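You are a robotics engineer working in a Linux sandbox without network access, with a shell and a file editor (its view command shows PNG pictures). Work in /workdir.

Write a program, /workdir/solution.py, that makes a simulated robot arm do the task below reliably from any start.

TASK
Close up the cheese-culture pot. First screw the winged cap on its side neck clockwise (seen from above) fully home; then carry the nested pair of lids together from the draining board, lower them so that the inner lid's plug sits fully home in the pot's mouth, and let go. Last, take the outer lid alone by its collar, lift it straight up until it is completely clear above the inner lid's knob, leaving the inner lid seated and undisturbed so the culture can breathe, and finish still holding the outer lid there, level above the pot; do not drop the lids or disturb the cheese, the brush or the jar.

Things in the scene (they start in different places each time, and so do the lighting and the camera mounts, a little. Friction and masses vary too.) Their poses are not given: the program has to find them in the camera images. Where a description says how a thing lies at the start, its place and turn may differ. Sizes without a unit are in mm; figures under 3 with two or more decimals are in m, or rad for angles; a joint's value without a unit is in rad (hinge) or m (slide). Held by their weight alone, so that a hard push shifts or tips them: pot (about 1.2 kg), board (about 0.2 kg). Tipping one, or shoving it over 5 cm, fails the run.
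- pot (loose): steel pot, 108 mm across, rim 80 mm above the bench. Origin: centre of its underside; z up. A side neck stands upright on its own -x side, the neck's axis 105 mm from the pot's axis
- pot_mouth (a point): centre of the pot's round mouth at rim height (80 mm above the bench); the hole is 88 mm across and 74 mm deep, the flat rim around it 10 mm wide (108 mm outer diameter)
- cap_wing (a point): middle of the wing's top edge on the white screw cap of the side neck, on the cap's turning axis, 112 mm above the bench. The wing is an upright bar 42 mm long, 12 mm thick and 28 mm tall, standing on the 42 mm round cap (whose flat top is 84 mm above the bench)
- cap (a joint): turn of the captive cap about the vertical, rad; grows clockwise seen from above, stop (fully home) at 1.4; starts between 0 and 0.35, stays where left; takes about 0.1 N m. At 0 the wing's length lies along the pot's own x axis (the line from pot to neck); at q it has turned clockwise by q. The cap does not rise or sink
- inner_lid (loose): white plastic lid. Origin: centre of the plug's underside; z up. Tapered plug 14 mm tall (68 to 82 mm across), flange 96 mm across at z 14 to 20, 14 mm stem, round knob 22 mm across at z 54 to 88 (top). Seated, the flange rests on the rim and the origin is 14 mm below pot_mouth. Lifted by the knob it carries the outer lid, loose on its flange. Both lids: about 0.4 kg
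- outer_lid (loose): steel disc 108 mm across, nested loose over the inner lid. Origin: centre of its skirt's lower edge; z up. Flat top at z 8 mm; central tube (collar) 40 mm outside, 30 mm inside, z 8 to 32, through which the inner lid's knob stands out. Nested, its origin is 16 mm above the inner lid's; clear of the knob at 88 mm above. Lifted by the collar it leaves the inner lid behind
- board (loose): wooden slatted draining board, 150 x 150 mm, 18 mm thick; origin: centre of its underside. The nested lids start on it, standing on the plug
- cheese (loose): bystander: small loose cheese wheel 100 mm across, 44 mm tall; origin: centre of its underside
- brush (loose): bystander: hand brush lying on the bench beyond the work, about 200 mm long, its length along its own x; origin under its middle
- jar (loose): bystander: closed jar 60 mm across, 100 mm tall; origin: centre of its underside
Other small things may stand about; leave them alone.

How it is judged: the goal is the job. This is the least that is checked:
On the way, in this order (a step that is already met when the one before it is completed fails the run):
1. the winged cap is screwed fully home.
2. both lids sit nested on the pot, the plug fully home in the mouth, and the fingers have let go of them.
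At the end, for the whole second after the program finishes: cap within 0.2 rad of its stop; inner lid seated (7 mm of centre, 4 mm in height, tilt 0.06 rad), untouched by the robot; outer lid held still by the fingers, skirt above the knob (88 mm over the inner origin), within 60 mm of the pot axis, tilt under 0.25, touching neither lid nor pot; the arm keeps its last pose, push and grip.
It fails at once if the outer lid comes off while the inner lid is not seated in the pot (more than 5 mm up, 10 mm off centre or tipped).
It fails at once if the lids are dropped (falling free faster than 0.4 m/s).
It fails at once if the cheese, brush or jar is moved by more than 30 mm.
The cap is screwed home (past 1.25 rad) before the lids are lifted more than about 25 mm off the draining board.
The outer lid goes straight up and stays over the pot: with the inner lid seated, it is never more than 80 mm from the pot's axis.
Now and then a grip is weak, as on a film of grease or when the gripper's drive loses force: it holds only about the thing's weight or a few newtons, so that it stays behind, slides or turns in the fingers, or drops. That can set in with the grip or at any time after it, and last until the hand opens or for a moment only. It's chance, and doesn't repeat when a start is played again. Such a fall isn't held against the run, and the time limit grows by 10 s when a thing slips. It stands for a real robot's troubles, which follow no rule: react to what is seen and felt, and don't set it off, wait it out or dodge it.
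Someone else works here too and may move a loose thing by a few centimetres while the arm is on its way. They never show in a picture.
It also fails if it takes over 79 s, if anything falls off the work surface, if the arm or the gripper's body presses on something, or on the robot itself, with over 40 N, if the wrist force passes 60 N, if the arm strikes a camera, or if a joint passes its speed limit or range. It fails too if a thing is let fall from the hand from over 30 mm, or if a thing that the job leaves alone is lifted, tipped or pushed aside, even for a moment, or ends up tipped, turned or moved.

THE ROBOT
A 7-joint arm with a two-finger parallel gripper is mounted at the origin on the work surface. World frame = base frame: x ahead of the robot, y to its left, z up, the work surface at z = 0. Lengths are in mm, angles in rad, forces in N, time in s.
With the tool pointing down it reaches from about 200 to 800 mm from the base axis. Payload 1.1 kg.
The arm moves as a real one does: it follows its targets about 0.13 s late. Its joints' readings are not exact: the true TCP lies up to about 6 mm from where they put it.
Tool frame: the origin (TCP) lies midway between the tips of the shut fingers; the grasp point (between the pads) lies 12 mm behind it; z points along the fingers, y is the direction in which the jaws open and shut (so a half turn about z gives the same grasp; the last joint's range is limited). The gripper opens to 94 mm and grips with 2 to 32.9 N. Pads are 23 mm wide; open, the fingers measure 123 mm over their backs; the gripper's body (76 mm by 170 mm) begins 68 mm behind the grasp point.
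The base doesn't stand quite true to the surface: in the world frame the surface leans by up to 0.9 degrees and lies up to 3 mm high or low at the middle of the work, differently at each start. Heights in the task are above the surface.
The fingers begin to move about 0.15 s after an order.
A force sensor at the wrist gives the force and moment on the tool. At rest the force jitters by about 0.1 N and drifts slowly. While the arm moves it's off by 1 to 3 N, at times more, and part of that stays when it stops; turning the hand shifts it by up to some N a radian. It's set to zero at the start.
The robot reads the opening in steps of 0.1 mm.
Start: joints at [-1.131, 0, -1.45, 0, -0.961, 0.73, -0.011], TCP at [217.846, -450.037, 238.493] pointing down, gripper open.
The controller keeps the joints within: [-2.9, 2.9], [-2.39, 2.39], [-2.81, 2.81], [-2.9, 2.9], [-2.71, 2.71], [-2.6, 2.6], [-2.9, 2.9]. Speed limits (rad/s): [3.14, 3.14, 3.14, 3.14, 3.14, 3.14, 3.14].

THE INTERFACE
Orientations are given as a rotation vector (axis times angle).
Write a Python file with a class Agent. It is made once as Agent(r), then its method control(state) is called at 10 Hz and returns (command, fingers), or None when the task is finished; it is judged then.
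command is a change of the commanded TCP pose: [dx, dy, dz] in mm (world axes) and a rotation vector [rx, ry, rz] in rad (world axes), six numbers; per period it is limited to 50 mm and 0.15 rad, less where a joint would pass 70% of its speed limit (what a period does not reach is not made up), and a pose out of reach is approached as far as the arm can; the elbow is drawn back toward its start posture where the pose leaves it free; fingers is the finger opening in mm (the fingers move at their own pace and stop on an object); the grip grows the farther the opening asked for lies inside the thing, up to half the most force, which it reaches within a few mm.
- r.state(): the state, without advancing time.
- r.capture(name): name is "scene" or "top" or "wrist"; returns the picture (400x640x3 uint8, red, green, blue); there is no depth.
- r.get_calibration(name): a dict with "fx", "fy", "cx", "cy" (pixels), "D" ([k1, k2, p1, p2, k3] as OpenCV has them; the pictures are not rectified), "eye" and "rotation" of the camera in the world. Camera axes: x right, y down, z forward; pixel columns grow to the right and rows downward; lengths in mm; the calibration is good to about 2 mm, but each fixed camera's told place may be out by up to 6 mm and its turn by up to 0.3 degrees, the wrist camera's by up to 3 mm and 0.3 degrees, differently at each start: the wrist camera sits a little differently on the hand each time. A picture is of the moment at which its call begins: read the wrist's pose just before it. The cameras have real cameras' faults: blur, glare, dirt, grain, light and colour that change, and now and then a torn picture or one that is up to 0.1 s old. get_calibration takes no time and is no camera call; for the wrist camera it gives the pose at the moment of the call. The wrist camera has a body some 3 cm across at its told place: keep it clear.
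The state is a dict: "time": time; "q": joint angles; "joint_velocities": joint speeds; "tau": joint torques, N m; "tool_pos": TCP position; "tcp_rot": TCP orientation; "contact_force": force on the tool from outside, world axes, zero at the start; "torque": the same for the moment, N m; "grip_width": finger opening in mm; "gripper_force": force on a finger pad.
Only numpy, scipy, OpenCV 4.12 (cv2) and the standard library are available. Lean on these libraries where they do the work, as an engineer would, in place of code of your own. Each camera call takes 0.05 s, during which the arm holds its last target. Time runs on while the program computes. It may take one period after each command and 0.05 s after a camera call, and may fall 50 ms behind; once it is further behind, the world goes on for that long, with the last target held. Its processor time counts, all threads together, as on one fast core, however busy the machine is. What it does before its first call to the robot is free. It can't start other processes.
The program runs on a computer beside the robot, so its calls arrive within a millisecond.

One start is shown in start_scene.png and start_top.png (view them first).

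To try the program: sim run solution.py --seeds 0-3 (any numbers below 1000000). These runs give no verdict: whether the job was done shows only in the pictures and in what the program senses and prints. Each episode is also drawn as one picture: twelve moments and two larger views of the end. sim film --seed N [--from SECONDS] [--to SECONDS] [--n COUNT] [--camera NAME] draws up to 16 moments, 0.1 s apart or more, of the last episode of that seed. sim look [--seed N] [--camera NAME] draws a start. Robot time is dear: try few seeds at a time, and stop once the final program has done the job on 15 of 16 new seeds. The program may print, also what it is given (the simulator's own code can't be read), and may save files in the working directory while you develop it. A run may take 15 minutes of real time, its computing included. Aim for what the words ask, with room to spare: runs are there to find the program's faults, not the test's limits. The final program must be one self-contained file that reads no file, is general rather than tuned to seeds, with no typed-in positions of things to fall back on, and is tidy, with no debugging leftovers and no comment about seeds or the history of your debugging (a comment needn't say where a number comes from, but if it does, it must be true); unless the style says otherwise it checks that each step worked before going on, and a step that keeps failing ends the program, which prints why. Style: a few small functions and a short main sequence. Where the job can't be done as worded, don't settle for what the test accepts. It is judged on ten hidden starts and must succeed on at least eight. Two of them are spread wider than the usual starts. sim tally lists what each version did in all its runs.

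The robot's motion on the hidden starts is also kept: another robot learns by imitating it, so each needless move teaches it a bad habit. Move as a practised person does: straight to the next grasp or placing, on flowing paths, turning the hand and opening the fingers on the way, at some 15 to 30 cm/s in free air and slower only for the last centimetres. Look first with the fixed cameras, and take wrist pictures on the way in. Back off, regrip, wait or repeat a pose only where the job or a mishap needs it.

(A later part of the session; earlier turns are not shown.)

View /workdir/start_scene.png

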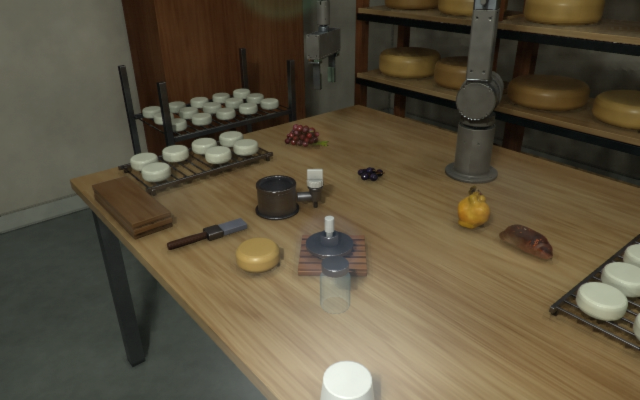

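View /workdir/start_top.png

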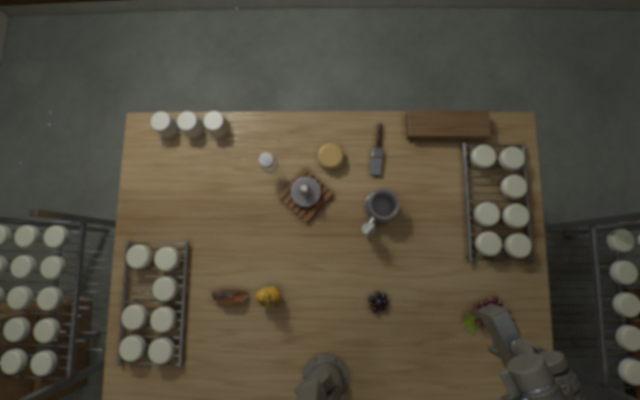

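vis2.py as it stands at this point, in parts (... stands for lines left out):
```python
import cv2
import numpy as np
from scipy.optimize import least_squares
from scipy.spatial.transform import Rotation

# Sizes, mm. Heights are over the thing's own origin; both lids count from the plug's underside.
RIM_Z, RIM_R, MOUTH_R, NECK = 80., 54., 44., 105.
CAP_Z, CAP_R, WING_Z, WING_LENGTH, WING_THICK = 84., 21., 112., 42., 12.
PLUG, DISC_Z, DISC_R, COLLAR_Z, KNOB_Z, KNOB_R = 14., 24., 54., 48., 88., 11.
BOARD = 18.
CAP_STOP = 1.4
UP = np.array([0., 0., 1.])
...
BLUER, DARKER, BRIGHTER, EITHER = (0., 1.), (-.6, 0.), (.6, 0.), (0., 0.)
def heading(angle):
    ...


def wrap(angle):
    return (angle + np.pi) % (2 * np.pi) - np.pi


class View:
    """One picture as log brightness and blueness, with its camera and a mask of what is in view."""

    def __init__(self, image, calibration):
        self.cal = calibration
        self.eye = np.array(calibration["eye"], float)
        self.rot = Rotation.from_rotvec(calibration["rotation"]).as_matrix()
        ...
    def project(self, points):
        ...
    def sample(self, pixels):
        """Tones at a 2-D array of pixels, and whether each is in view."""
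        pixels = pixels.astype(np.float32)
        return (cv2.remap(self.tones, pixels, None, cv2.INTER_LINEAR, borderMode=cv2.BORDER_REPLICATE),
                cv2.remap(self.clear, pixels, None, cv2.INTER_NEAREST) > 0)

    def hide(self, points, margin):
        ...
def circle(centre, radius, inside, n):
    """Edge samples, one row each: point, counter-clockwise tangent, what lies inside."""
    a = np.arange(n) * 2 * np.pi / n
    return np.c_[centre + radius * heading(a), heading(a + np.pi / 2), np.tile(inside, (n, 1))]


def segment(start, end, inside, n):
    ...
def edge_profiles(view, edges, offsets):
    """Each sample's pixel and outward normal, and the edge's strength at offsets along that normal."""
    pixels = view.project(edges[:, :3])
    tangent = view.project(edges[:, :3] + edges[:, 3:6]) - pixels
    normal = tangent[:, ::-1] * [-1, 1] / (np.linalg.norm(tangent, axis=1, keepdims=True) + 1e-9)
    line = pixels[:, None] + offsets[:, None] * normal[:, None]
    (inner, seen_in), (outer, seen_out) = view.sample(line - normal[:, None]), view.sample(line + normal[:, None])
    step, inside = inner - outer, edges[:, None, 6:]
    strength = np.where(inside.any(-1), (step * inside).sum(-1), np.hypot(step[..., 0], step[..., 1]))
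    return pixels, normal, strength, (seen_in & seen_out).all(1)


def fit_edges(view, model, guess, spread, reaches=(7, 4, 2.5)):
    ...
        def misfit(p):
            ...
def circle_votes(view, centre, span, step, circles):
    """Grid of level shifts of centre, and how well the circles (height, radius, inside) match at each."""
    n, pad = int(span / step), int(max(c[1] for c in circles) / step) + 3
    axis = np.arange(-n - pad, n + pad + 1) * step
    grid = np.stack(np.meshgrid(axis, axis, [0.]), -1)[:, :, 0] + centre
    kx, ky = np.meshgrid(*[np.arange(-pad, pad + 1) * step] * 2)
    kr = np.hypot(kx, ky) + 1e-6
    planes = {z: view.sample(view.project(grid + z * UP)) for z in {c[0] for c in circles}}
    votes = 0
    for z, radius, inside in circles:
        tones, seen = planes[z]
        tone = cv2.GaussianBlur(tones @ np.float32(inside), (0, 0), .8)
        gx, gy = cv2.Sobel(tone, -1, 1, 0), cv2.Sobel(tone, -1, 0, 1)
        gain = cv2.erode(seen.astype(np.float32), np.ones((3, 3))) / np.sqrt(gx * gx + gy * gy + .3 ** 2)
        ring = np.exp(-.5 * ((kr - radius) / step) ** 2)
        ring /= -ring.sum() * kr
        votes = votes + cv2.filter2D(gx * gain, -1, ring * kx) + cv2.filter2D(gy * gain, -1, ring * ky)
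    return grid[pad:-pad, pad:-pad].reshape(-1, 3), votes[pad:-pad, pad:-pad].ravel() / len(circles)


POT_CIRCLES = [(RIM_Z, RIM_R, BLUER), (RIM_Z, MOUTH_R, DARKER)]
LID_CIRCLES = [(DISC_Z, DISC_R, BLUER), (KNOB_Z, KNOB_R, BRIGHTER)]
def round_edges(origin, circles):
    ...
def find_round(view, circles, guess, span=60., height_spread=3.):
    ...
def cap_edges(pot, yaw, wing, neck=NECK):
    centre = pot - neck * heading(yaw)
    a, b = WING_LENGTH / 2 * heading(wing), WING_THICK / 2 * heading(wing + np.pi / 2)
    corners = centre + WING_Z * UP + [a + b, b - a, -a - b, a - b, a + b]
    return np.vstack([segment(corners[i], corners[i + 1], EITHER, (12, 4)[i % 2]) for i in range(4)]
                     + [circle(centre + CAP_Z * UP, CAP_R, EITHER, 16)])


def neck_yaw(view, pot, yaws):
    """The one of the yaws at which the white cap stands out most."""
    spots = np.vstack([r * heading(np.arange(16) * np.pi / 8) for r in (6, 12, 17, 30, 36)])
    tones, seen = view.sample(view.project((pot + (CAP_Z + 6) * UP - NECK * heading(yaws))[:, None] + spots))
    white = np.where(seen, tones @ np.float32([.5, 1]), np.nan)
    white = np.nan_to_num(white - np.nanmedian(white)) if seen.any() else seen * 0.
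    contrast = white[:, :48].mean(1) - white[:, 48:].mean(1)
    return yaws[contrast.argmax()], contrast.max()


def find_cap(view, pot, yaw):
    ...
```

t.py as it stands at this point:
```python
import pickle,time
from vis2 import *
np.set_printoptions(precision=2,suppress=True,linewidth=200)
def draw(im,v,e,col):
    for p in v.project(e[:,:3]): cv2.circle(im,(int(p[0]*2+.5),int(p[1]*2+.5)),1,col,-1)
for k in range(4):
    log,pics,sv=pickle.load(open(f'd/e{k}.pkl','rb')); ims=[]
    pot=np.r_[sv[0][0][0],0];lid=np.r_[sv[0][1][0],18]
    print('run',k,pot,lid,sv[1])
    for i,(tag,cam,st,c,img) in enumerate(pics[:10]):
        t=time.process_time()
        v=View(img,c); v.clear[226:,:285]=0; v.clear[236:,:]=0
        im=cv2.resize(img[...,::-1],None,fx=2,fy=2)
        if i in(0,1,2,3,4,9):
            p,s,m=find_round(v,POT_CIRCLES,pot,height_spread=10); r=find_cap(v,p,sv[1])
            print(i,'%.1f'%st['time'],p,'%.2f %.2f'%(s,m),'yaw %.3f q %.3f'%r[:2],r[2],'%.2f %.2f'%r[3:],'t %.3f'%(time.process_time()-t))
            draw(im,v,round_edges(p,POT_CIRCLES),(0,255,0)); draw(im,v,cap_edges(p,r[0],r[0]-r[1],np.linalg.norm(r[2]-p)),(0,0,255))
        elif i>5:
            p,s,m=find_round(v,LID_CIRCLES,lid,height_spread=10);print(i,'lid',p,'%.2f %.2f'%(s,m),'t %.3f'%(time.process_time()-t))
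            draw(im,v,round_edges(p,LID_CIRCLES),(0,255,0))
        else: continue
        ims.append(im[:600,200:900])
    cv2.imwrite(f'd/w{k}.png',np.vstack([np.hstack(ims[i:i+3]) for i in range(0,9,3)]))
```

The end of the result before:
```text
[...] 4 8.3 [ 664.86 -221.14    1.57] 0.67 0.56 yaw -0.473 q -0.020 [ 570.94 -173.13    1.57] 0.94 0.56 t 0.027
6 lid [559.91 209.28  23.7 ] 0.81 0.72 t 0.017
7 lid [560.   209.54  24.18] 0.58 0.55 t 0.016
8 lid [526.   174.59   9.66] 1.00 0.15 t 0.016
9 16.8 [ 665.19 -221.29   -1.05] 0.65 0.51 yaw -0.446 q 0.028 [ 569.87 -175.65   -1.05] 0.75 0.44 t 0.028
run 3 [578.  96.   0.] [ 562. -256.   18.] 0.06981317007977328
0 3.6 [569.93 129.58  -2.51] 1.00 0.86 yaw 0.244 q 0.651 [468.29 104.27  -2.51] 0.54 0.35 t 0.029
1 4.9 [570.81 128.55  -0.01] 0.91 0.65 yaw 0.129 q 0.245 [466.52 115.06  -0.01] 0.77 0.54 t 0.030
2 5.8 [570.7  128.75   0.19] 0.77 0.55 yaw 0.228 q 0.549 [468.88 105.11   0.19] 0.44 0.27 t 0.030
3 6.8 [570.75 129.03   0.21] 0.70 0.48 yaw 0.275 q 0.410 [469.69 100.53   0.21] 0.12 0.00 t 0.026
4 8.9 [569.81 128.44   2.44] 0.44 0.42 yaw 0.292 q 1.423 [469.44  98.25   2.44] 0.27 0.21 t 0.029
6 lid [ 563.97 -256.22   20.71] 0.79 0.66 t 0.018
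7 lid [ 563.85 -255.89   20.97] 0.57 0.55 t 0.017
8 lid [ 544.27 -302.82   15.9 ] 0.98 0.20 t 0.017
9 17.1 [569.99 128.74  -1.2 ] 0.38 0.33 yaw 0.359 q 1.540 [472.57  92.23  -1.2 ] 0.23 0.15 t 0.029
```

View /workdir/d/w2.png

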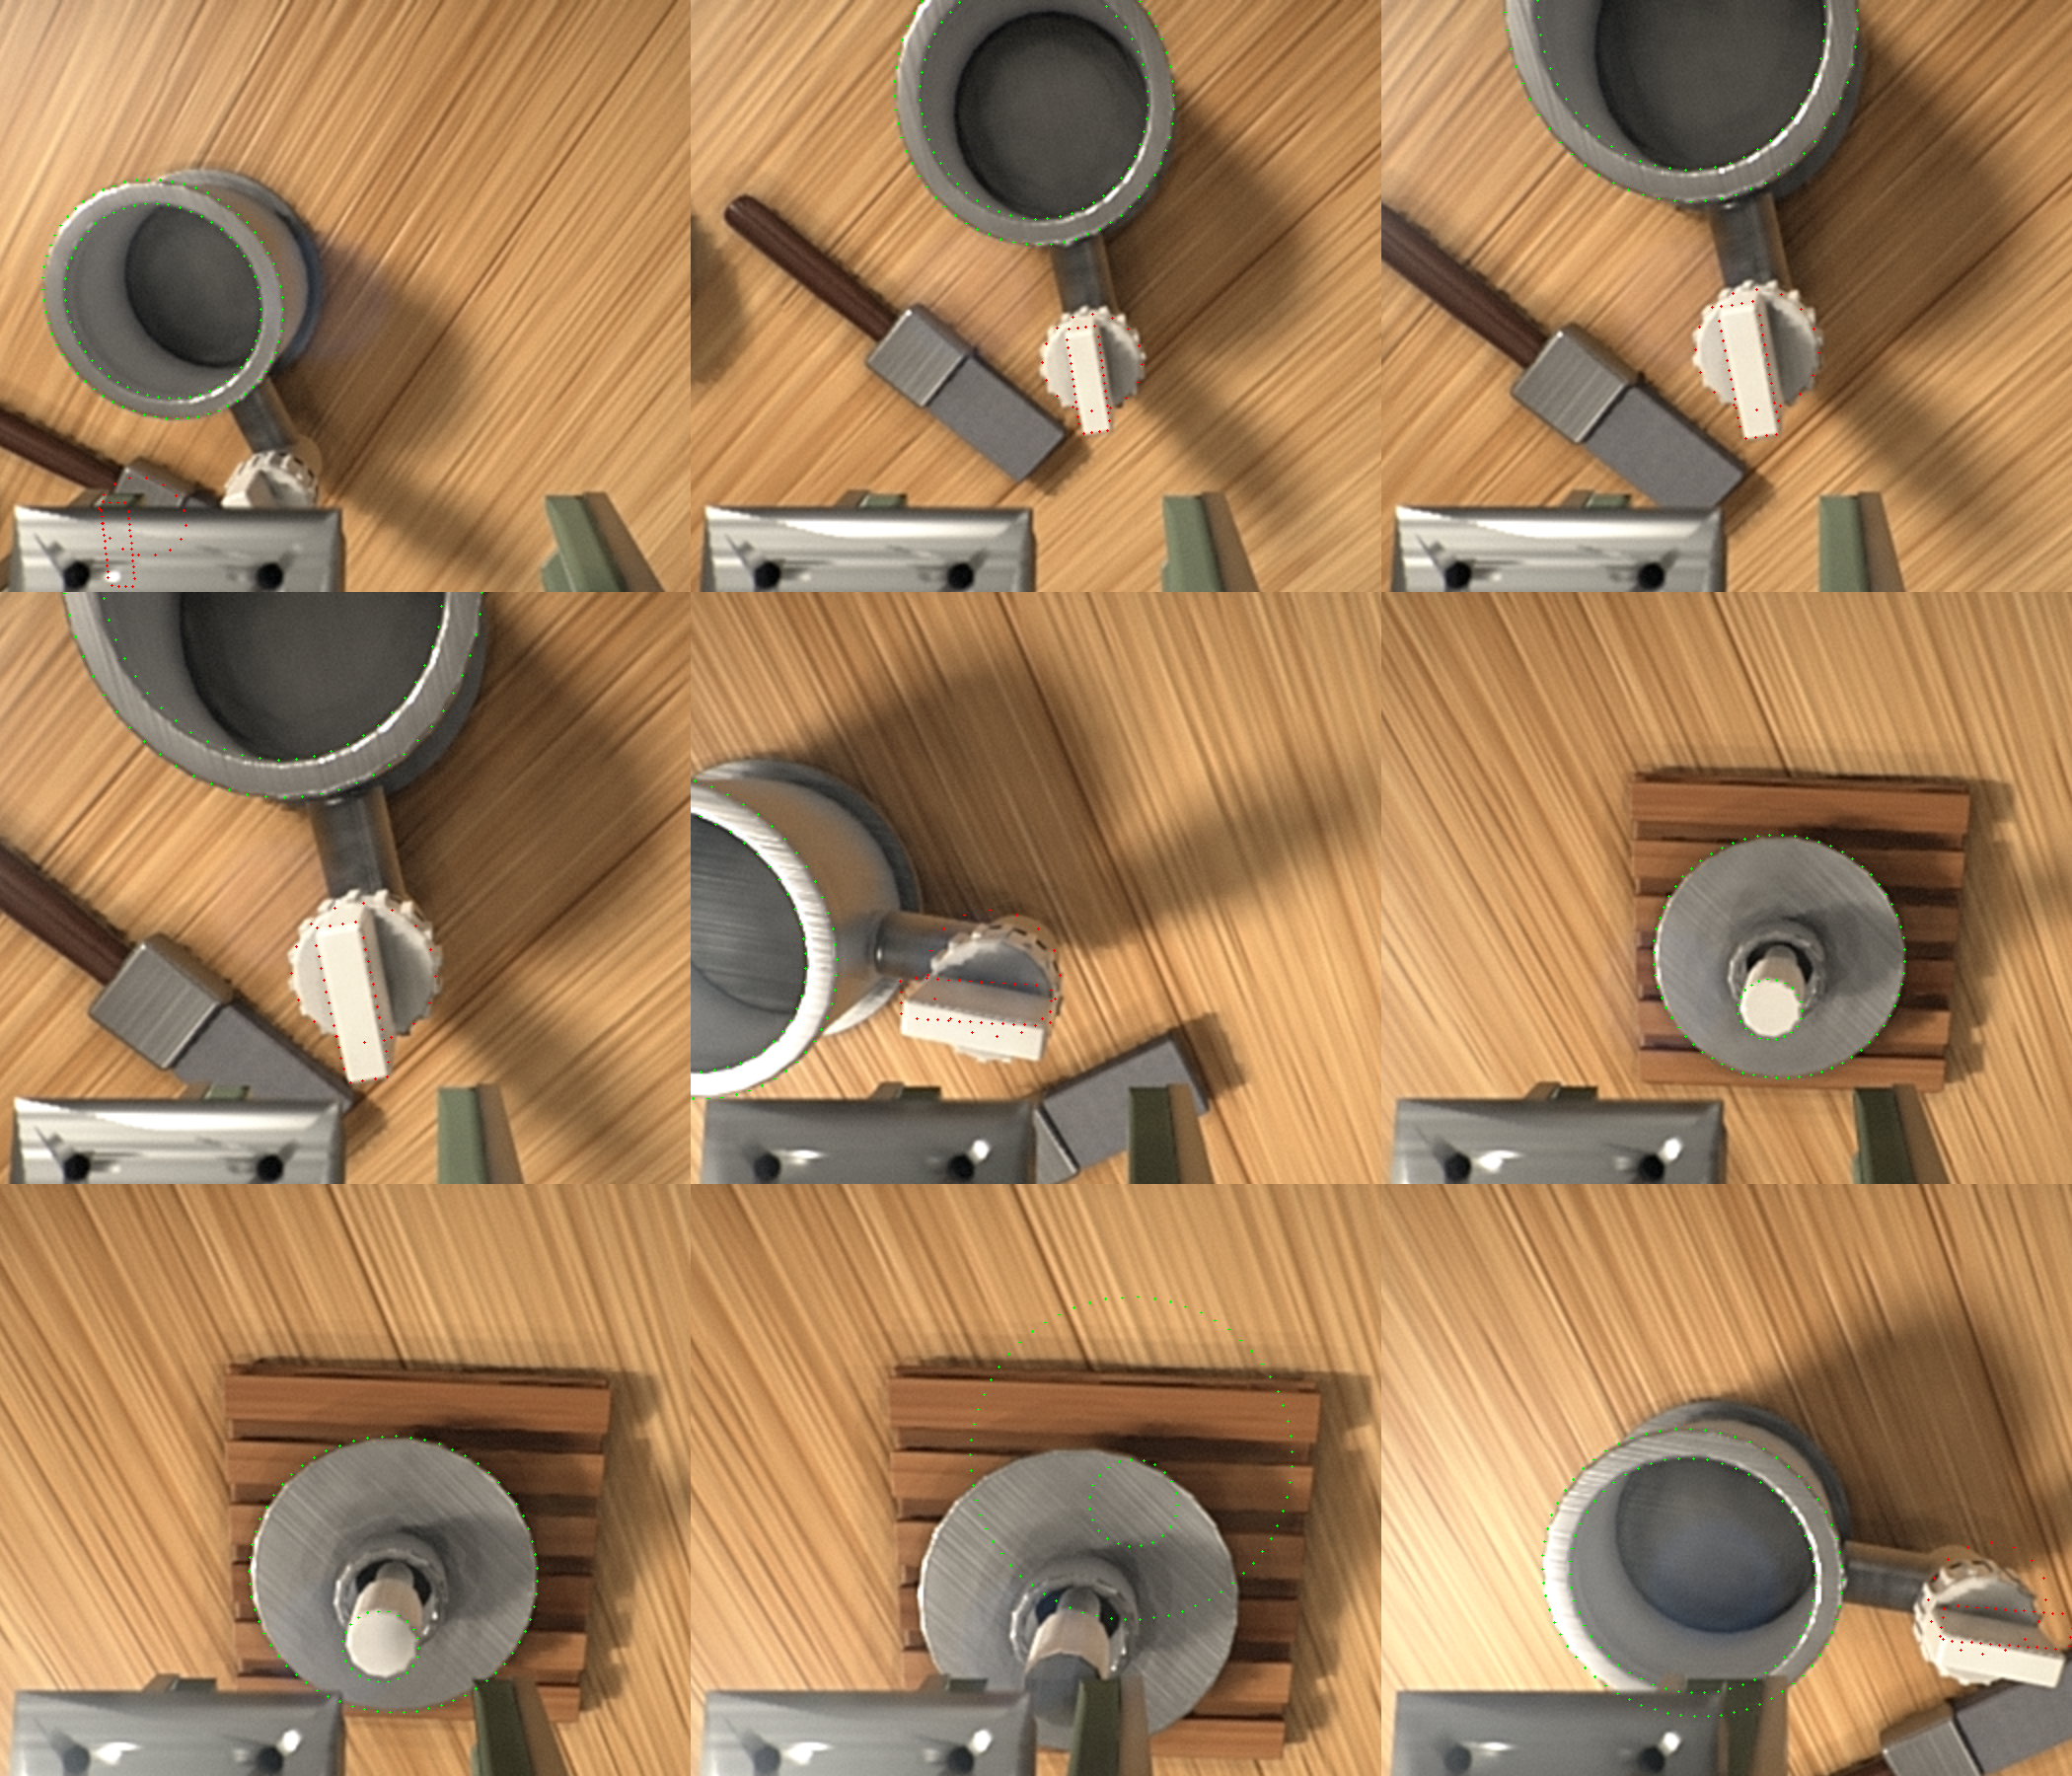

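```bash
cd /workdir; python3 - <<'E'
s=open('vis2.py').read()
s=s.replace("""        ring /= -ring.sum() * kr
""","""        ring *= -radius / (ring.sum() * kr)
""").replace(".ravel() / len(circles)",".ravel()")
s=s.replace("np.hypot(step[..., 0], step[..., 1]))","np.hypot(step[..., 0] / 2, step[..., 1] / 2) + step[..., 1] / 2)")
a=s.index("def neck_yaw"); s=s[:a]+'''def find_cap(view, pot, yaw, span):
    """The pot's yaw (within span of yaw) and the cap's turn, with the shares of edge in view and matched."""
    shape = cap_edges(np.zeros(3), 0., 0., 0.)
    yaws, turns = [a.ravel() for a in np.meshgrid(yaw + np.arange(-span, span, .013), np.arange(-.1, 1.55, .08))]
    spin = Rotation.from_euler("z", (yaws - turns)[:, None]).as_matrix().transpose(0, 2, 1)
    edges = np.tile(shape, (len(yaws), 1, 1))
    edges[..., :3] = shape[:, :3] @ spin + (pot - NECK * heading(yaws))[:, None]
    edges[..., 3:6] = shape[:, 3:6] @ spin
    _, _, strength, seen = edge_profiles(view, edges.reshape(-1, 8), np.array([-.7, .7]))
    best = (np.tanh(strength.max(1) / .2) * seen).reshape(len(yaws), -1).sum(1).argmax()
    (yaw, wing, neck), seen, matched = fit_edges(view, lambda p: cap_edges(pot, *p),
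                                                 [yaws[best], yaws[best] - turns[best], NECK], [.05, .3, .5], (3, 2))
    return yaw, yaw - wing, neck, seen, matched


def survey(view):
    """Rough places of the pot and the lids, and the pot's yaw, from above; None if they are not plain to see."""
    step = 4.
    grid = np.stack(np.meshgrid(np.arange(100, 860, step), np.arange(-600, 600, step), [0.]), -1)[:, :, 0]

    def rings(z, channel, *bands):
        tone = view.sample(view.project(grid + z * UP))[0][..., channel]
        radius = np.hypot(*np.mgrid[-20:21, -20:21]) * step
        masks = [((radius >= low) & (radius <= high)).astype(np.float32) for low, high in bands]
        return [cv2.filter2D(tone, -1, mask / mask.sum()) for mask in masks]

    def steel_disc(z):
        middle, edge, around = rings(z, 1, (0, 30), (36, 50), (62, 78))
        return np.minimum(middle, edge) - around

    hollow = np.subtract(*rings(RIM_Z, 0, (44, 54), (0, 32)))
    knob = np.subtract(*rings(BOARD + KNOB_Z - 4, 0, (0, 9), (18, 34)))
    pot_disc, lids_disc = steel_disc(RIM_Z), steel_disc(BOARD + DISC_Z)
    pot_score = pot_disc * (1 + 2 * np.clip(hollow, -.3, .3) - 2 * np.clip(cv2.dilate(knob, np.ones((7, 7))), 0, .4))
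    pot = grid.reshape(-1, 3)[np.where(pot_disc > 0, pot_score, 0).argmax()]
    lids_score = np.maximum(lids_disc, 0) * (1 + 2 * np.clip(knob, -.4, .4)) * (np.linalg.norm(grid - pot, axis=-1) > 110)
    lids = grid.reshape(-1, 3)[lids_score.argmax()] + BOARD * UP

    yaws = np.arange(-np.pi, np.pi, .02)
    spots = np.vstack([r * heading(np.arange(16) * np.pi / 8) for r in (5, 11, 17, 32, 38)])
    tones, _ = view.sample(view.project((pot + (CAP_Z + 10) * UP - NECK * heading(yaws))[:, None] + spots))
    white = tones @ np.float32([.5, 1])
    cap_score = white[:, :48].mean(1) - white[:, 48:].mean(1)
    def second(m,p): return np.where(np.linalg.norm(grid[...,:2]-p[:2],axis=-1)>70,m,0).max()
    print(pot,lids,yaws[cap_score.argmax()].round(2),np.round([pot_score.max(),second(pot_score,pot),lids_score.max(),second(lids_score,lids),cap_score.max(),cap_score[abs(wrap(yaws-yaws[cap_score.argmax()]))>.5].max()],2))
    return pot, yaws[cap_score.argmax()], lids
'''
open('vis2.py','w').write(s)
t=open('t.py').read()
t=t.replace("v.clear[236:,:]=0","v.clear[238:,int(273+st['grip_width']*1.09)-8:]=0").replace("find_cap(v,p,sv[1])","find_cap(v,p,sv[1],.2)").replace("np.linalg.norm(r[2]-p)","r[2]")
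t+='''
for k in range(8):
    g=pickle.load(open(f'd/g{k}.pkl','rb'))
    t=time.process_time();pot,yaw,lid=survey(View(g['top'][0],g['top_c']));print(time.process_time()-t)
    for im in g['scene']: print('   scene',find_round(View(im,g['scene_c']),POT_CIRCLES,pot,50,.5))
'''
open('t.py','w').write(t)
E
OMP_NUM_THREADS=1 python3 t.py
```

```text
run 0 [ 554. -180.    0.] [ 554. -184.   18.] -0.6981317007977319
0 2.7 [ 552.32 -184.83    3.98] 0.98 0.91 yaw -0.898 q -0.100 105.0 0.00 0.00 t 0.036
1 4.0 [ 553.4  -185.22    5.11] 0.74 0.61 yaw -0.661 q 0.248 105.04288918612696 1.00 0.62 t 0.035
2 4.9 [ 553.1  -184.91    5.55] 0.65 0.46 yaw -0.661 q 0.231 104.70755483200807 0.85 0.54 t 0.036
3 5.8 [ 553.13 -185.04    5.5 ] 0.60 0.43 yaw -0.664 q 0.243 103.7515352029964 0.62 0.44 t 0.037
4 8.0 [ 554.36 -183.6     5.97] 0.69 0.55 yaw -0.658 q 0.220 105.1197079879629 0.71 0.52 t 0.038
6 lid [ 547.8  -190.6    17.49] 0.94 0.34 t 0.022
7 lid [ 547.57 -190.43   20.04] 0.79 0.34 t 0.019
8 lid [ 547.72 -190.28   12.64] 0.57 0.33 t 0.021
9 13.2 [ 553.94 -184.34    4.14] 0.62 0.57 yaw -0.518 q 0.841 105.77537380008077 0.75 0.38 t 0.040
run 1 [530.  72.   0.] [ 658. -224.   18.] 0.6632251157578453
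0 3.2 [538.2   69.41   2.02] 0.52 0.50 yaw 0.638 q 0.331 104.0475240667169 1.00 0.85 t 0.034
1 4.5 [539.4   69.48   3.2 ] 0.71 0.62 yaw 0.642 q 0.332 104.80315209004392 1.00 0.94 t 0.033
2 5.4 [539.35  69.77   2.87] 0.63 0.52 yaw 0.642 q 0.341 104.94167507938988 0.85 0.79 t 0.032
3 6.3 [539.49  69.75   3.33] 0.57 0.41 yaw 0.635 q 0.354 104.70784248521691 0.60 0.50 t 0.034
4 8.4 [541.5   71.76   1.29] 0.74 0.57 yaw 0.686 q 0.045 105.24824978408309 0.77 0.44 t 0.033
6 lid [ 664.28 -229.3    22.42] 0.93 0.87 t 0.016
7 lid [ 664.14 -229.08   21.8 ] 0.79 0.74 t 0.017
8 lid [ 663.9  -229.02   20.91] 0.47 0.45 t 0.017
9 16.1 [541.73  70.63   1.79] 0.68 0.49 yaw 0.807 q 0.659 104.93478914712998 0.88 0.46 t 0.034
run 2 [ 646. -208.    0.] [566. 208.  18.] -0.593411945678072
0 3.0 [ 646.32 -213.87   -2.71] 1.00 0.97 yaw -0.793 q -0.100 105.0 0.00 0.00 t 0.028
1 4.2 [ 647.14 -214.7    -0.98] 0.74 0.54 yaw -0.559 q 0.082 105.10507775492242 1.00 0.81 t 0.031
2 5.2 [ 663.91 -222.8    -2.13] 0.52 0.38 yaw -0.561 q 0.053 105.39173654375689 1.00 0.75 t 0.031
3 6.2 [ 664.11 -222.39   -3.15] 0.48 0.34 yaw -0.566 q 0.065 105.90814958162268 0.85 0.73 t 0.032
4 8.3 [ 664.86 -221.14    1.57] 0.67 0.56 yaw -0.452 q 0.159 105.27895728459195 1.00 0.71 t 0.032
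6 lid [559.94 209.27  23.35] 0.89 0.81 t 0.017
7 lid [560.12 209.54  22.68] 0.73 0.62 t 0.016
8 lid [559.94 209.87  23.34] 0.45 0.43 t 0.015
9 16.8 [ 665.23 -221.23   -1.01] 0.66 0.52 yaw -0.450 q 0.154 106.08504710177964 0.81 0.46 t 0.031
run 3 [578.  96.   0.] [ 562. -256.   18.] 0.06981317007977328
0 3.6 [569.93 129.58  -2.51] 1.00 0.86 yaw 0.129 q 0.306 104.86100116532026 0.42 0.33 t 0.032
1 4.9 [570.81 128.55  -0.01] 0.91 0.65 yaw 0.127 q 0.229 105.16409305543554 0.79 0.50 t 0.030
2 5.8 [570.7  128.75   0.19] 0.77 0.55 yaw 0.225 q 1.078 104.78885817632248 0.42 0.23 t 0.030
3 6.8 [570.75 129.03   0.21] 0.70 0.48 yaw 0.260 q 0.540 105.0 0.19 0.00 t 0.028
4 8.9 [569.81 128.44   2.44] 0.44 0.42 yaw 0.144 q 0.223 104.98090022103436 0.29 0.25 t 0.030
6 lid [ 563.99 -256.26   20.54] 0.88 0.73 t 0.017
7 lid [ 564.04 -255.83   19.92] 0.71 0.67 t 0.015
8 lid [ 563.97 -255.64   19.65] 0.43 0.39 t 0.016
9 17.1 [569.95 128.64  -0.92] 0.39 0.33 yaw 0.208 q 1.260 105.0 0.00 0.00 t 0.028
[ 556. -180.    0.] [604. 336.  18.] -0.66 [0.5  0.17 0.39 0.32 0.55 0.2 ]
0.046870148
   scene (array([ 540.91, -190.54,   -0.12]), np.float64(1.0), np.float64(1.0))
   scene (array([ 540.89, -190.64,   -0.11]), np.float64(1.0), np.float64(0.9918032786885246))
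[ 644. -208.    0.] [564. 208.  18.] -0.58 [0.58 0.19 1.03 0.3  0.56 0.06]
0.04431072700000005
   scene (array([ 657.86, -188.59,   -0.18]), np.float64(1.0), np.float64(0.9344262295081968))
   scene (array([ 657.65, -188.61,   -0.19]), np.float64(1.0), np.float64(0.9344262295081968))
[ 592. -240.    0.] [684. 180.  18.] -0.58 [0.54 0.27 0.83 0.33 0.6  0.11]
0.04553240700000005
   scene (array([ 596.82, -256.34,   -0.05]), np.float64(1.0), np.float64(0.8114754098360656))
   scene (array([ 596.81, -256.7 ,   -0.05]), np.float64(1.0), np.float64(0.8032786885245902))
[532.  72.   0.] [ 660. -224.   18.] 0.66 [0.63 0.29 0.67 0.25 0.41 0.07]
0.044949827000000386
   scene (array([552.45,  75.38,  -0.13]), np.float64(1.0), np.float64(0.9426229508196722))
   scene (array([552.38,  75.59,  -0.13]), np.float64(1.0), np.float64(0.9344262295081968))
[576. 100.   0.] [ 560. -256.   18.] 0.1 [0.41 0.17 0.84 0.31 0.64 0.09]
0.04559852799999975
   scene (array([588.3 , 111.37,  -0.17]), np.float64(1.0), np.float64(0.9918032786885246))
   scene (array([588.39, 111.  ,  -0.16]), np.float64(1.0), np.float64(0.9918032786885246))
[440. 208.   0.] [572. -76.  18.] -0.36 [0.53 0.14 0.68 0.18 0.5  0.04]
0.04577165599999988
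   scene (array([440.81, 208.2 ,  -0.1 ]), np.float64(1.0), np.float64(0.8524590163934426))
   scene (array([440.14, 208.44,  -0.11]), np.float64(1.0), np.float64(0.8852459016393442))
[ 640. -204.    0.] [564. 128.  18.] -0.14 [0.53 0.29 0.73 0.29 0.54 0.33]
0.044378317000000056
   scene (array([ 651.35, -211.18,   -0.08]), np.float64(1.0), np.float64(0.8442622950819673))
   scene (array([ 650.91, -210.94,   -0.08]), np.float64(1.0), np.float64(0.8524590163934426))
[620. 128.   0.] [ 508. -180.   18.] -0.42 [0.56 0.18 0.89 0.32 0.54 0.1 ]
0.04436595699999968
   scene (array([620.21, 132.84,  -0.2 ]), np.float64(1.0), np.float64(0.8770491803278688))
   scene (array([620.22, 132.65,  -0.17]), np.float64(1.0), np.float64(0.8688524590163934))
```

```bash
cd /workdir; cat > solution.py <<'E'
"""Close up the cheese-culture pot: screw the cap home, seat the nested lids, lift the outer lid clear.

The fixed cameras give the rough layout, the wrist camera refines it on the way in, and the wrist
force and the finger opening tell whether each step worked. Lengths are in mm, angles in rad.
"""
import cv2
import numpy as np
from scipy.optimize import least_squares
from scipy.spatial.transform import Rotation

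# Sizes of the things. Heights are over a thing's own origin; both lids count from the plug's underside.
RIM_Z, RIM_R, MOUTH_R, NECK = 80., 54., 44., 105.
CAP_Z, CAP_R, WING_Z, WING_LENGTH, WING_THICK, CAP_STOP = 84., 21., 112., 42., 12., 1.4
PLUG, DISC_Z, DISC_R, COLLAR_R, KNOB_Z, KNOB_R = 14., 24., 54., 20., 88., 11.
BOARD = 18.

# Fingertip heights for the three grasps, and how far the outer lid is lifted (72 just clears the knob).
WING_GRASP, KNOB_GRASP, COLLAR_GRASP, OUTER_LIFT = 91., 57., 30., 98.
CARRY_Z = 124.  # height of the carried plug: above the cap and the jar
PERIOD, ACCELERATION, CRUISE = .1, 650., 270.
TRIES = 4
UP = np.array([0., 0., 1.])

# What lies inside an edge, as weights on (brightness, blueness): steel and plastic are bluer than wood.
BLUER, DARKER, BRIGHTER, EITHER = (0., 1.), (-.6, 0.), (.6, 0.), (0., 0.)
POT = [(RIM_Z, RIM_R, BLUER), (RIM_Z, MOUTH_R, DARKER)]  # circles: height, radius, inside
LIDS = [(DISC_Z, DISC_R, BLUER), (KNOB_Z, KNOB_R, BRIGHTER)]
DISC = LIDS[:1]


class GiveUp(Exception):
    """A step cannot be done."""


def heading(angle):
    return np.stack([np.cos(angle), np.sin(angle), np.zeros_like(angle)], -1)


def wrap(angle):
    return (angle + np.pi) % (2 * np.pi) - np.pi


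def level_distance(a, b):
    return np.hypot(a[0] - b[0], a[1] - b[1])


# ---------------------------------------------------------------- seeing

class View:
    """One picture as log brightness and blueness, with its camera and a mask of what is in view."""

    def __init__(self, robot, camera):
        self.cal = robot.get_calibration(camera)
        smooth = cv2.GaussianBlur(robot.capture(camera).astype(np.float32), (0, 0), .9)
        self.tones = cv2.transform(cv2.log(smooth + 8), np.float32([[1 / 3, 1 / 3, 1 / 3], [-1, 0, 1]]))
        self.eye = np.array(self.cal["eye"], float)
        self.rot = Rotation.from_rotvec(self.cal["rotation"]).as_matrix()
        self.clear = np.zeros(smooth.shape[:2], np.uint8)
        self.clear[3:-3, 3:-3] = 1

    def project(self, points):
        c, p = self.cal, (points - self.eye) @ self.rot
        xy = p[..., :2] / np.maximum(p[..., 2:], 1.)
        r2 = np.minimum((xy * xy).sum(-1, keepdims=True), 2.)
        return xy * (1 + r2 * (c["D"][0] + r2 * c["D"][1])) * [c["fx"], c["fy"]] + [c["cx"], c["cy"]]

    def sample(self, pixels):
        """Tones at a 2-D array of pixels, and whether each is in view."""
        pixels = pixels.astype(np.float32)
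        return (cv2.remap(self.tones, pixels, None, cv2.INTER_LINEAR, borderMode=cv2.BORDER_REPLICATE),
                cv2.remap(self.clear, pixels, None, cv2.INTER_NEAREST) > 0)

    def hide(self, points, margin):
        hull = cv2.convexHull(self.project(points).astype(np.int32))
        cv2.fillConvexPoly(self.clear, hull, 0)
        cv2.polylines(self.clear, [hull], True, 0, 2 * margin)


def wrist_view(robot):
    """A wrist picture with the hand's own parts masked out; view.tcp is the TCP at that moment."""
    state = robot.state()
    view = View(robot, "wrist")
    view.tcp, tool = np.array(state["tool_pos"]), Rotation.from_rotvec(state["tcp_rot"])
    view.clear[226:, :284] = view.clear[350:] = 0
    half = state["grip_width"] / 2
    finger = [[x, -half - y, z] for x in (-12, 12) for y in (0, 15) for z in (0, -70)]
    view.hide(view.tcp + tool.apply(finger), 7)
    return view


def circle(centre, radius, inside, n):
    """Edge samples, one row each: point, counter-clockwise tangent, what lies inside."""
    a = np.arange(n) * 2 * np.pi / n
    return np.c_[centre + radius * heading(a), heading(a + np.pi / 2), np.tile(inside, (n, 1))]


def segment(start, end, inside, n):
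    along = end - start
    return np.c_[start + np.linspace(.1, .9, n)[:, None] * along,
                 np.tile(np.r_[along / np.linalg.norm(along), inside], (n, 1))]


def edge_profiles(view, edges, offsets):
    """Each sample's pixel and outward normal, the edge's strength at offsets along it, and if it is in view."""
    pixels = view.project(edges[:, :3])
    tangent = view.project(edges[:, :3] + edges[:, 3:6]) - pixels
    normal = tangent[:, ::-1] * [-1, 1] / (np.linalg.norm(tangent, axis=1, keepdims=True) + 1e-9)
    line = pixels[:, None] + offsets[:, None] * normal[:, None]
    (inner, seen_in), (outer, seen_out) = view.sample(line - normal[:, None]), view.sample(line + normal[:, None])
    step, inside = inner - outer, edges[:, None, 6:]
    either = (np.hypot(step[..., 0], step[..., 1]) + step[..., 1]) / 2
    return pixels, normal, np.where(inside.any(-1), (step * inside).sum(-1), either), (seen_in & seen_out).all(1)


def fit_edges(view, model, guess, spread, reaches):
    """Fit the edges model(parameters) to the picture; spread says how far each parameter may stray.
    Returns the parameters and the shares of the samples that are in view and that lie on an edge."""
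    guess = x = np.array(guess, float)
    for reach in reaches:
        offsets = np.arange(-reach, reach + .1, .5)
        pixels, normal, strength, seen = edge_profiles(view, model(x), offsets)
        best = (strength * (1 - .4 * (offsets / reach) ** 2)).argmax(1)
        found = seen & (strength.max(1) > .04) & (best > 0) & (best < len(offsets) - 1)
        if found.sum() < 8:
            return x, seen.mean(), 0.
        target, normal = (pixels + offsets[best, None] * normal)[found], normal[found]

        def misfit(p):
            return np.r_[((view.project(model(p)[found, :3]) - target) * normal).sum(1), (p - guess) / spread]

        base = misfit(x)
        slope = np.stack([(misfit(x + d) - base) / d.sum() for d in np.diag(np.multiply(spread, .01))], 1)
        step = least_squares(lambda d: base + slope @ d, 0 * x, lambda d: slope.copy(), loss="cauchy",
                             f_scale=reach / 4, x_scale="jac", max_nfev=10).x
        x = x + step
    return x, seen.mean(), (np.abs(base + slope @ step)[:len(target)] < 1.2).sum() / len(seen)


def best_place(view, circles, centre, span):
    """The level shift of centre, by up to span, at which the circles match the picture's gradients best."""
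    step = 2.
    n, pad = int(span / step), int(RIM_R / step) + 3
    axis = np.arange(-n - pad, n + pad + 1) * step
    grid = np.stack(np.meshgrid(axis, axis, [0.]), -1)[:, :, 0] + centre
    kx, ky = np.meshgrid(*[np.arange(-pad, pad + 1) * step] * 2)
    kr = np.hypot(kx, ky) + 1e-6
    planes = {z: view.sample(view.project(grid + z * UP)) for z in {c[0] for c in circles}}
    votes = 0
    for z, radius, inside in circles:
        tones, seen = planes[z]
        tone = cv2.GaussianBlur(tones @ np.float32(inside), (0, 0), .8)
        gx, gy = cv2.Sobel(tone, -1, 1, 0), cv2.Sobel(tone, -1, 0, 1)
        gain = cv2.erode(seen.astype(np.float32), np.ones((3, 3))) / np.sqrt(gx * gx + gy * gy + .3 ** 2)
        ring = -np.exp(-.5 * ((kr - radius) / step) ** 2) / kr
        votes = votes + cv2.filter2D(gx * gain, -1, ring * kx) + cv2.filter2D(gy * gain, -1, ring * ky)
    return grid[pad:-pad, pad:-pad].reshape(-1, 3)[votes[pad:-pad, pad:-pad].argmax()]


def find_round(view, circles, guess, span=60., height_spread=8.):
    """Origin of the pot or the lids within span of guess, or None if it is not plain to see."""
    shape = np.vstack([circle(z * UP, r, inside, int(r) + 12) for z, r, inside in circles])
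    origin, seen, matched = fit_edges(view, lambda p: shape + np.r_[p, np.zeros(5)],
                                      best_place(view, circles, guess, span), [20, 20, height_spread], (7, 4, 2.5))
    return origin if matched > max(.25, .6 * seen) else None


def cap_edges(pot, yaw, wing, neck=NECK):
    centre = pot - neck * heading(yaw)
    a, b = WING_LENGTH / 2 * heading(wing), WING_THICK / 2 * heading(wing + np.pi / 2)
    corners = centre + WING_Z * UP + [a + b, b - a, -a - b, a - b, a + b]
    return np.vstack([segment(corners[i], corners[i + 1], EITHER, (12, 4)[i % 2]) for i in range(4)]
                     + [circle(centre + CAP_Z * UP, CAP_R, EITHER, 16)])


def find_cap(view, pot, yaw, turn):
    """The pot's yaw and the cap's turn, near the guesses given, or None if the cap is not plain to see."""
    shape = cap_edges(np.zeros(3), 0., 0., 0.)
    yaws, turns = [a.ravel() for a in np.meshgrid(yaw + np.arange(-.3, .3, .013), turn + np.arange(-.4, .41, .08))]
    spin = Rotation.from_euler("z", (turns - yaws)[:, None]).as_matrix()
    edges = np.tile(shape, (len(yaws), 1, 1))
    edges[..., :3] = shape[:, :3] @ spin + (pot - NECK * heading(yaws))[:, None]
    edges[..., 3:6] = shape[:, 3:6] @ spin
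    _, _, strength, seen = edge_profiles(view, edges.reshape(-1, 8), np.array([-.7, .7]))
    best = (np.tanh(strength.max(1) / .2) * seen).reshape(len(yaws), -1).sum(1).argmax()
    (yaw, wing), seen, matched = fit_edges(view, lambda p: cap_edges(pot, *p),
                                           [yaws[best], yaws[best] - turns[best]], [.05, .3], (3, 2))
    return (yaw, yaw - wing) if seen > .7 and matched > .5 * seen else None


def survey(top, scene):
    """Rough origins of the pot and the lids, and the pot's yaw, or None if they are not plain to see.
    Both are steel discs from above, one hollow and one with a white knob; the scene camera confirms them."""
    step = 4.
    grid = np.stack(np.meshgrid(np.arange(100, 860, step), np.arange(-600, 600, step), [0.]), -1)[:, :, 0]
    radius = np.hypot(*np.mgrid[-20:21, -20:21]) * step

    def ring_means(z, channel, *bands):
        tone = top.sample(top.project(grid + z * UP))[0][..., channel]
        masks = [np.float32((radius >= low) & (radius <= high)) for low, high in bands]
        return [cv2.filter2D(tone, -1, mask / mask.sum()) for mask in masks]

    def steel_disc(z):
        middle, edge, around = ring_means(z, 1, (0, 30), (36, 50), (62, 78))
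        return np.maximum(np.minimum(middle, edge) - around, 0)

    def pick(score, circles, z):
        best = (.1, None)
        while score.max() > best[0]:
            place = grid.reshape(-1, 3)[score.argmax()] + z * UP
            weight = .5 if find_round(scene, circles, place, 36., .5) is None else 1.
            best = max(best, (weight * score.max(), place), key=lambda entry: entry[0])
            score = score * (np.linalg.norm(grid - place, axis=-1) > 70)
        return best[1]

    hollow = np.clip(np.subtract(*ring_means(RIM_Z, 0, (44, 54), (0, 32))), -.3, .3)
    knob = np.clip(np.subtract(*ring_means(BOARD + KNOB_Z - 4, 0, (0, 9), (18, 34))), -.4, .4)
    pot = pick(steel_disc(RIM_Z) * (1 + 2 * hollow - 2 * np.maximum(cv2.dilate(knob, np.ones((7, 7))), 0)), POT, 0)
    if pot is None:
        return None
    apart = np.linalg.norm(grid - pot, axis=-1) > RIM_R + DISC_R
    lids = pick(steel_disc(BOARD + DISC_Z) * (1 + 2 * knob) * apart, LIDS, BOARD)

    yaws = np.arange(-np.pi, np.pi, .02)
    spots = np.vstack([r * heading(np.arange(16) * np.pi / 8) for r in (5, 11, 17, 32, 38)])
    tones, _ = top.sample(top.project((pot + (CAP_Z + 10) * UP - NECK * heading(yaws))[:, None] + spots))
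    white = tones @ np.float32([.5, 1])
    cap = white[:, :48].mean(1) - white[:, 48:].mean(1)
    return None if lids is None or cap.max() < .1 else (pot, lids, yaws[cap.argmax()])


# ---------------------------------------------------------------- moving

def ramp(velocity, error, top_speed, acceleration):
    """Next velocity toward a goal, within the speed and the acceleration, braking in time to stop on it."""
    distance, change = np.linalg.norm(error), acceleration * PERIOD
    speed = min(top_speed, np.sqrt(1.6 * acceleration * distance + change ** 2 / 4) - change / 2, distance / PERIOD)
    wanted = error * speed / max(distance, 1e-9) - velocity
    return velocity + wanted * min(1., 1.5 * change / max(np.linalg.norm(wanted), 1e-9) if wanted @ velocity < 0
                                   else change / max(np.linalg.norm(wanted), 1e-9))


class Hand:
    """The hand, pointing down. pose is the commanded (x, y, z, yaw); the motions are generators of commands."""

    def __init__(self, state):
        self.sense(state)
        self.pose, self.velocity = np.r_[self.position, self.yaw], np.zeros(4)
        self.opening, self.ticks = self.width, 0

    def sense(self, state):
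        x_axis = Rotation.from_rotvec(state["tcp_rot"]).apply([1, 0, 0])
        self.position, self.yaw = np.array(state["tool_pos"]), np.arctan2(x_axis[1], x_axis[0]) % (2 * np.pi)
        self.force, self.twist = np.array(state["contact_force"]), state["torque"][2]
        self.width, self.squeeze = state["grip_width"], state["gripper_force"]

    def toward(self, goal, speed=CRUISE, climb=200., turn=1.2):
        """The command for one period of motion toward a pose."""
        error = goal - self.pose
        for axes, top_speed, acceleration in ((slice(0, 2), speed, ACCELERATION), (slice(2, 3), climb, ACCELERATION),
                                              (slice(3, 4), turn, 4.)):
            self.velocity[axes] = ramp(self.velocity[axes], error[axes], top_speed, acceleration)
        step = self.velocity * PERIOD
        self.pose = self.pose + step
        self.ticks += 1
        return [*step[:3], 0., 0., step[3]], self.opening

    def at_height(self, z):
        return np.r_[self.pose[:2], z, self.pose[3]]

    def near(self, goal, tolerance=1.5):
        return np.abs(self.pose - goal).max() < .2 and np.linalg.norm(self.position - goal[:3]) < tolerance + 3

    def move_z(self, z, climb=150.):
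        while abs(self.pose[2] - z) > .2:
            yield self.toward(self.at_height(z), climb=climb)

    def give_way(self, rest_force):
        """The commanded pose, shifted sideways so as to ease a sideways push."""
        push = (self.force - rest_force)[:2]
        push *= max(0., 1 - 2. / max(np.linalg.norm(push), 1e-9))
        return self.pose + np.r_[np.clip(.08 * push, -.7, .7), 0, 0]

    def grip(self):
        """Close until the fingers have stopped on something."""
        self.opening, rest_force = 0., self.force
        for tick in range(15):
            before = self.width
            yield self.toward(self.give_way(rest_force))
            if tick > 2 and before - self.width < .5:
                return

    def release(self, opening):
        self.opening, enough = opening, min(self.width + 5, opening - 2)
        for _ in range(10):
            yield self.toward(self.pose)
            if self.width > enough:
                return

    def approach(self, target, look, clearance, travel_z):
        """Glide over a thing and down round it, calling look() on the way in. target() is the grasp pose as
        last seen; the thing's top is clearance above it. False if the thing is not seen or is bumped into."""
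        seen_at, blind, rest_force, descending = None, 0, self.force, False
        turn = np.clip(abs(target()[3] - self.pose[3]) * CRUISE / (level_distance(target(), self.pose) + 1), .6, 1.2)
        while True:
            goal = target()
            away, above = level_distance(goal, self.position), self.position[2] - goal[2] - clearance
            calm = np.linalg.norm(self.velocity[:2]) < 90 and away < 50
            if calm and above > 6 and self.ticks % 2 == 0:
                seen_at, blind = (above, 0) if look() else (seen_at, blind + 1)
                goal = target()
                away = level_distance(goal, self.position)
            aligned = away < 4 and abs(goal[3] - self.yaw) < .1 and seen_at is not None and seen_at < 60
            descending = above < 6 and descending or aligned
            if blind > 5 and not descending:
                return False
            hover = 14 + min(.7 * away, 90) if seen_at is not None else 50 + min(.5 * away, 50)
            z = goal[2] if descending else max(goal[2] + clearance + hover, travel_z if away > 60 else 0)
            if above > 12:
                rest_force = self.force
            elif self.force[2] - rest_force[2] > 7:
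                return False
            if descending and self.pose[2] - goal[2] < 1:
                return True
            if self.position[2] < travel_z - 12 and away > 60:
                goal = self.pose
            climb = 200. if z > self.pose[2] else np.clip(55 + 1.6 * above, 55, 170)
            yield self.toward(np.r_[goal[:2], z, goal[3]], climb=climb, turn=turn)


# ---------------------------------------------------------------- the job

class Agent:
    def __init__(self, r):
        self.robot, self.hand, self.job = r, None, self.main()
        self.pot = self.lids = self.pot_yaw = None
        self.cap_turn = .175
        self.scene_offset = None

    def control(self, state):
        self.hand = self.hand or Hand(state)
        self.hand.sense(state)
        try:
            return next(self.job, None)
        except GiveUp as reason:
            print("Giving up:", reason)
            return None

    def main(self):
        yield from self.retry(self.find_things, "the pot and the lids cannot be found")
        yield from self.retry(self.screw_cap, "the cap does not go home")
        yield from self.retry(self.put_lids_on, "the lids cannot be seated on the pot")
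        yield from self.retry(self.lift_outer_lid, "the outer lid cannot be lifted clear")
        print("Done.")

    def retry(self, step, reason):
        """Run a step, which returns None or what went wrong, until it works."""
        for _ in range(TRIES):
            trouble = yield from step()
            if trouble is None:
                return
            print(f"{step.__name__}: {trouble}")
        raise GiveUp(reason)

    def find_things(self):
        layout = survey(View(self.robot, "top"), View(self.robot, "scene"))
        if layout is None:
            yield self.hand.toward(self.hand.pose)
            return "not seen in the fixed cameras"
        self.pot, self.lids, self.pot_yaw = layout

    def wing_grasp(self):
        cap = self.pot - NECK * heading(self.pot_yaw)
        return np.r_[cap + WING_GRASP * UP, np.pi + wrap(self.pot_yaw) - self.cap_turn]

    def look_at_cap(self):
        view = wrist_view(self.robot)
        pot = find_round(view, POT, self.pot)
        if pot is None:
            return False
        cap = find_cap(view, pot, self.pot_yaw, self.cap_turn)
        steady = level_distance(pot, self.pot) < 4
        self.pot = np.r_[pot[:2], (pot[2] + self.pot[2]) / 2]
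        if cap is not None:
            self.pot_yaw, self.cap_turn = cap
        return cap is not None or steady

    def screw_cap(self):
        hand = self.hand
        hand.opening = 44.
        if not (yield from hand.approach(self.wing_grasp, self.look_at_cap, WING_Z - WING_GRASP, 135)):
            yield from hand.move_z(self.pot[2] + WING_Z + 100)
            return "could not get the fingers round the wing"
        yield from hand.grip()
        rest_force, rest_twist = hand.force, hand.twist
        home = np.pi + wrap(self.pot_yaw) - CAP_STOP
        while abs(hand.width - WING_THICK) < 4 and hand.yaw > home - .06:
            left = hand.pose[3] - home
            if hand.twist - rest_twist > .25:
                break
            yield hand.toward(np.r_[hand.give_way(rest_force)[:3], home - .1], turn=np.clip(4 * left, .25, 1.2))
        askew = np.arcsin(np.clip((hand.width - WING_THICK) / 23, 0, 1))
        self.cap_turn = CAP_STOP - (hand.yaw - home) - askew
        yield from hand.release(44.)
        if self.cap_turn < CAP_STOP - .09 or hand.width < WING_THICK - 4:
            yield from hand.move_z(self.pot[2] + WING_Z + 40)
            return "the wing slipped"

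    def knob_grasp(self):
        return np.r_[self.lids + KNOB_GRASP * UP, self.hand.pose[3]]

    def look_at_lids(self):
        lids = find_round(wrist_view(self.robot), LIDS, self.lids)
        if lids is not None:
            self.lids = np.r_[lids[:2], (lids[2] + self.lids[2]) / 2]
        return lids is not None

    def pot_in_scene(self):
        return find_round(View(self.robot, "scene"), POT, self.pot + self.scene_offset, 60., .5)

    def put_lids_on(self):
        hand = self.hand
        hand.opening = 56.
        if not (yield from hand.approach(self.knob_grasp, self.look_at_lids, KNOB_Z - KNOB_GRASP, 135)):
            yield from hand.move_z(self.lids[2] + KNOB_Z + 100)
            return "could not get the fingers round the knob"
        yield from hand.grip()
        hang = self.lids - hand.position
        self.scene_offset = np.zeros(3)
        start_z = hand.pose[2]
        while True:
            goal = np.r_[self.pot[:2], 0, hand.pose[3]]
            away = level_distance(goal, hand.position)
            seat_z = self.pot[2] + RIM_Z - PLUG - hang[2]
            goal[2] = min(CARRY_Z - hang[2], seat_z + PLUG + 8 + away)
            if hand.pose[2] < start_z + 50 and away > 60:
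                goal[:2] = hand.pose[:2]
            if hand.ticks % 3 == 0:
                view = wrist_view(self.robot)
                find_round(view, DISC, view.tcp + np.r_[0, 0, hang[2]], 10.)
                self.pot_in_scene()
            if away < 3:
                break
            yield hand.toward(goal, speed=240.)
        rest_force = hand.force
        while hand.force[2] - rest_force[2] < 4 and hand.pose[2] > seat_z - 10:
            yield hand.toward(np.r_[hand.give_way(rest_force)[:2], seat_z - 11, hand.pose[3]],
                              climb=np.clip(4 * (hand.pose[2] - seat_z), 12, 70))
        self.lids = hand.position + np.r_[0, 0, hang[2]]
        yield from hand.release(62.)

    def lift_outer_lid(self):
        hand = self.hand
        view = wrist_view(self.robot)
        find_round(view, DISC, self.lids, 20.)
        yield from hand.move_z(self.lids[2] + COLLAR_GRASP, 60.)
        yield from hand.grip()
        start_z = hand.pose[2]
        while hand.pose[2] < start_z + OUTER_LIFT - .3:
            yield hand.toward(hand.at_height(start_z + OUTER_LIFT), climb=np.clip(30 + 3 * (hand.pose[2] - start_z), 30, 110))
        for _ in range(5):
            yield hand.toward(hand.pose)
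        view = wrist_view(self.robot)
        find_round(view, DISC, view.tcp - COLLAR_GRASP * UP, 20.)
        self.pot_in_scene()
E
cat > devtail.py <<'E'

import pickle as _pk, os as _os, sys as _sys
_LOG=[]; _PICS=[]; _T=[0]
class _Rob:
    def __init__(s,r): s.r=r
    def state(s): return s.r.state()
    def get_calibration(s,n):
        s.c=s.r.get_calibration(n); return s.c
    def capture(s,n):
        st=s.r.state(); im=s.r.capture(n); _PICS.append((n,st,s.c,im)); _LOG.append(('pic',len(_PICS)-1,n,st['time'],st['tool_pos'])); return im
_fe=fit_edges
def fit_edges(view,model,guess,spread,reaches):
    o=_fe(view,model,guess,spread,reaches); _LOG.append(('fit',len(_PICS)-1,o,model(o[0]))); return o
_A=Agent
class Agent(_A):
    def __init__(s,r): _A.__init__(s,_Rob(r))
    def control(s,st):
        try: o=_A.control(s,st)
        except Exception:
            import traceback; traceback.print_exc(file=_sys.stdout); o=None
        g=s.job; names=[]
        while g is not None and getattr(g,'gi_frame',None) is not None:
            names.append(g.gi_code.co_name); g=g.gi_yieldfrom
        _LOG.append(('tick',st,s.hand.pose.copy(),s.hand.opening,'/'.join(names[2:])))
        if o is None or st['time']>76:
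            tag='%d_%d'%tuple(np.abs(_PICS[0][2]['eye'][:2]*10))
            _pk.dump((_LOG,_PICS),open('d/r%s.pkl'%tag,'wb')); print('log',tag); return None
        return o
E
cat > show.py <<'E'
import pickle,sys,numpy as np
from scipy.spatial.transform import Rotation as R
np.set_printoptions(precision=1,suppress=True,linewidth=200,floatmode='fixed')
L,P=pickle.load(open(f'd/r{sys.argv[1]}.pkl','rb')); t0,t1=(float(a) for a in (sys.argv[2:4] or (0,99))); t=0
for e in L:
    if e[0]=='tick': t=e[1]['time']
    if not t0<=t<=t1: continue
    if e[0]=='tick':
        st=e[1]; m=R.from_rotvec(st['tcp_rot']).as_matrix()
        print('%.2f'%t,e[2][:3],'%.2f'%e[2][3],st['tool_pos'],'%.2f'%(np.arctan2(m[1,0],m[0,0])%(2*np.pi)),'F',st['contact_force'],'T%.2f w%.1f g%.1f'%(st['torque'][2],st['grip_width'],st['gripper_force']),e[4].split('/')[-1])
    elif e[0]=='fit': print('      fit',e[1],P[e[1]][0],[round(float(x),2) for x in e[2][0]],'%.2f %.2f'%e[2][1:],'rel',e[2][0]-P[e[1]][1]['tool_pos'] if len(e[2][0])==3 else '')
E
cat solution.py devtail.py > dev.py; sim run dev.py --seeds 0-1
```

```text
seed 0: ran (19.15 s)
  peaks (forces smoothed over 0.04 s; joint_speed as a share of its limit): {'wrist_N': 16.81, 'joint_speed': 0.38}
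  printed:
    Done.
    log 4302_208
seed 1: ran (17.3 s)
  peaks (forces smoothed over 0.04 s; joint_speed as a share of its limit): {'wrist_N': 12.1, 'joint_speed': 0.38}
  printed:
    Done.
    log 4278_9
seed 0 drawn, picture: /workdir/pics/film_14_0.png
seed 1 drawn, picture: /workdir/pics/film_14_1.png
2 run
```

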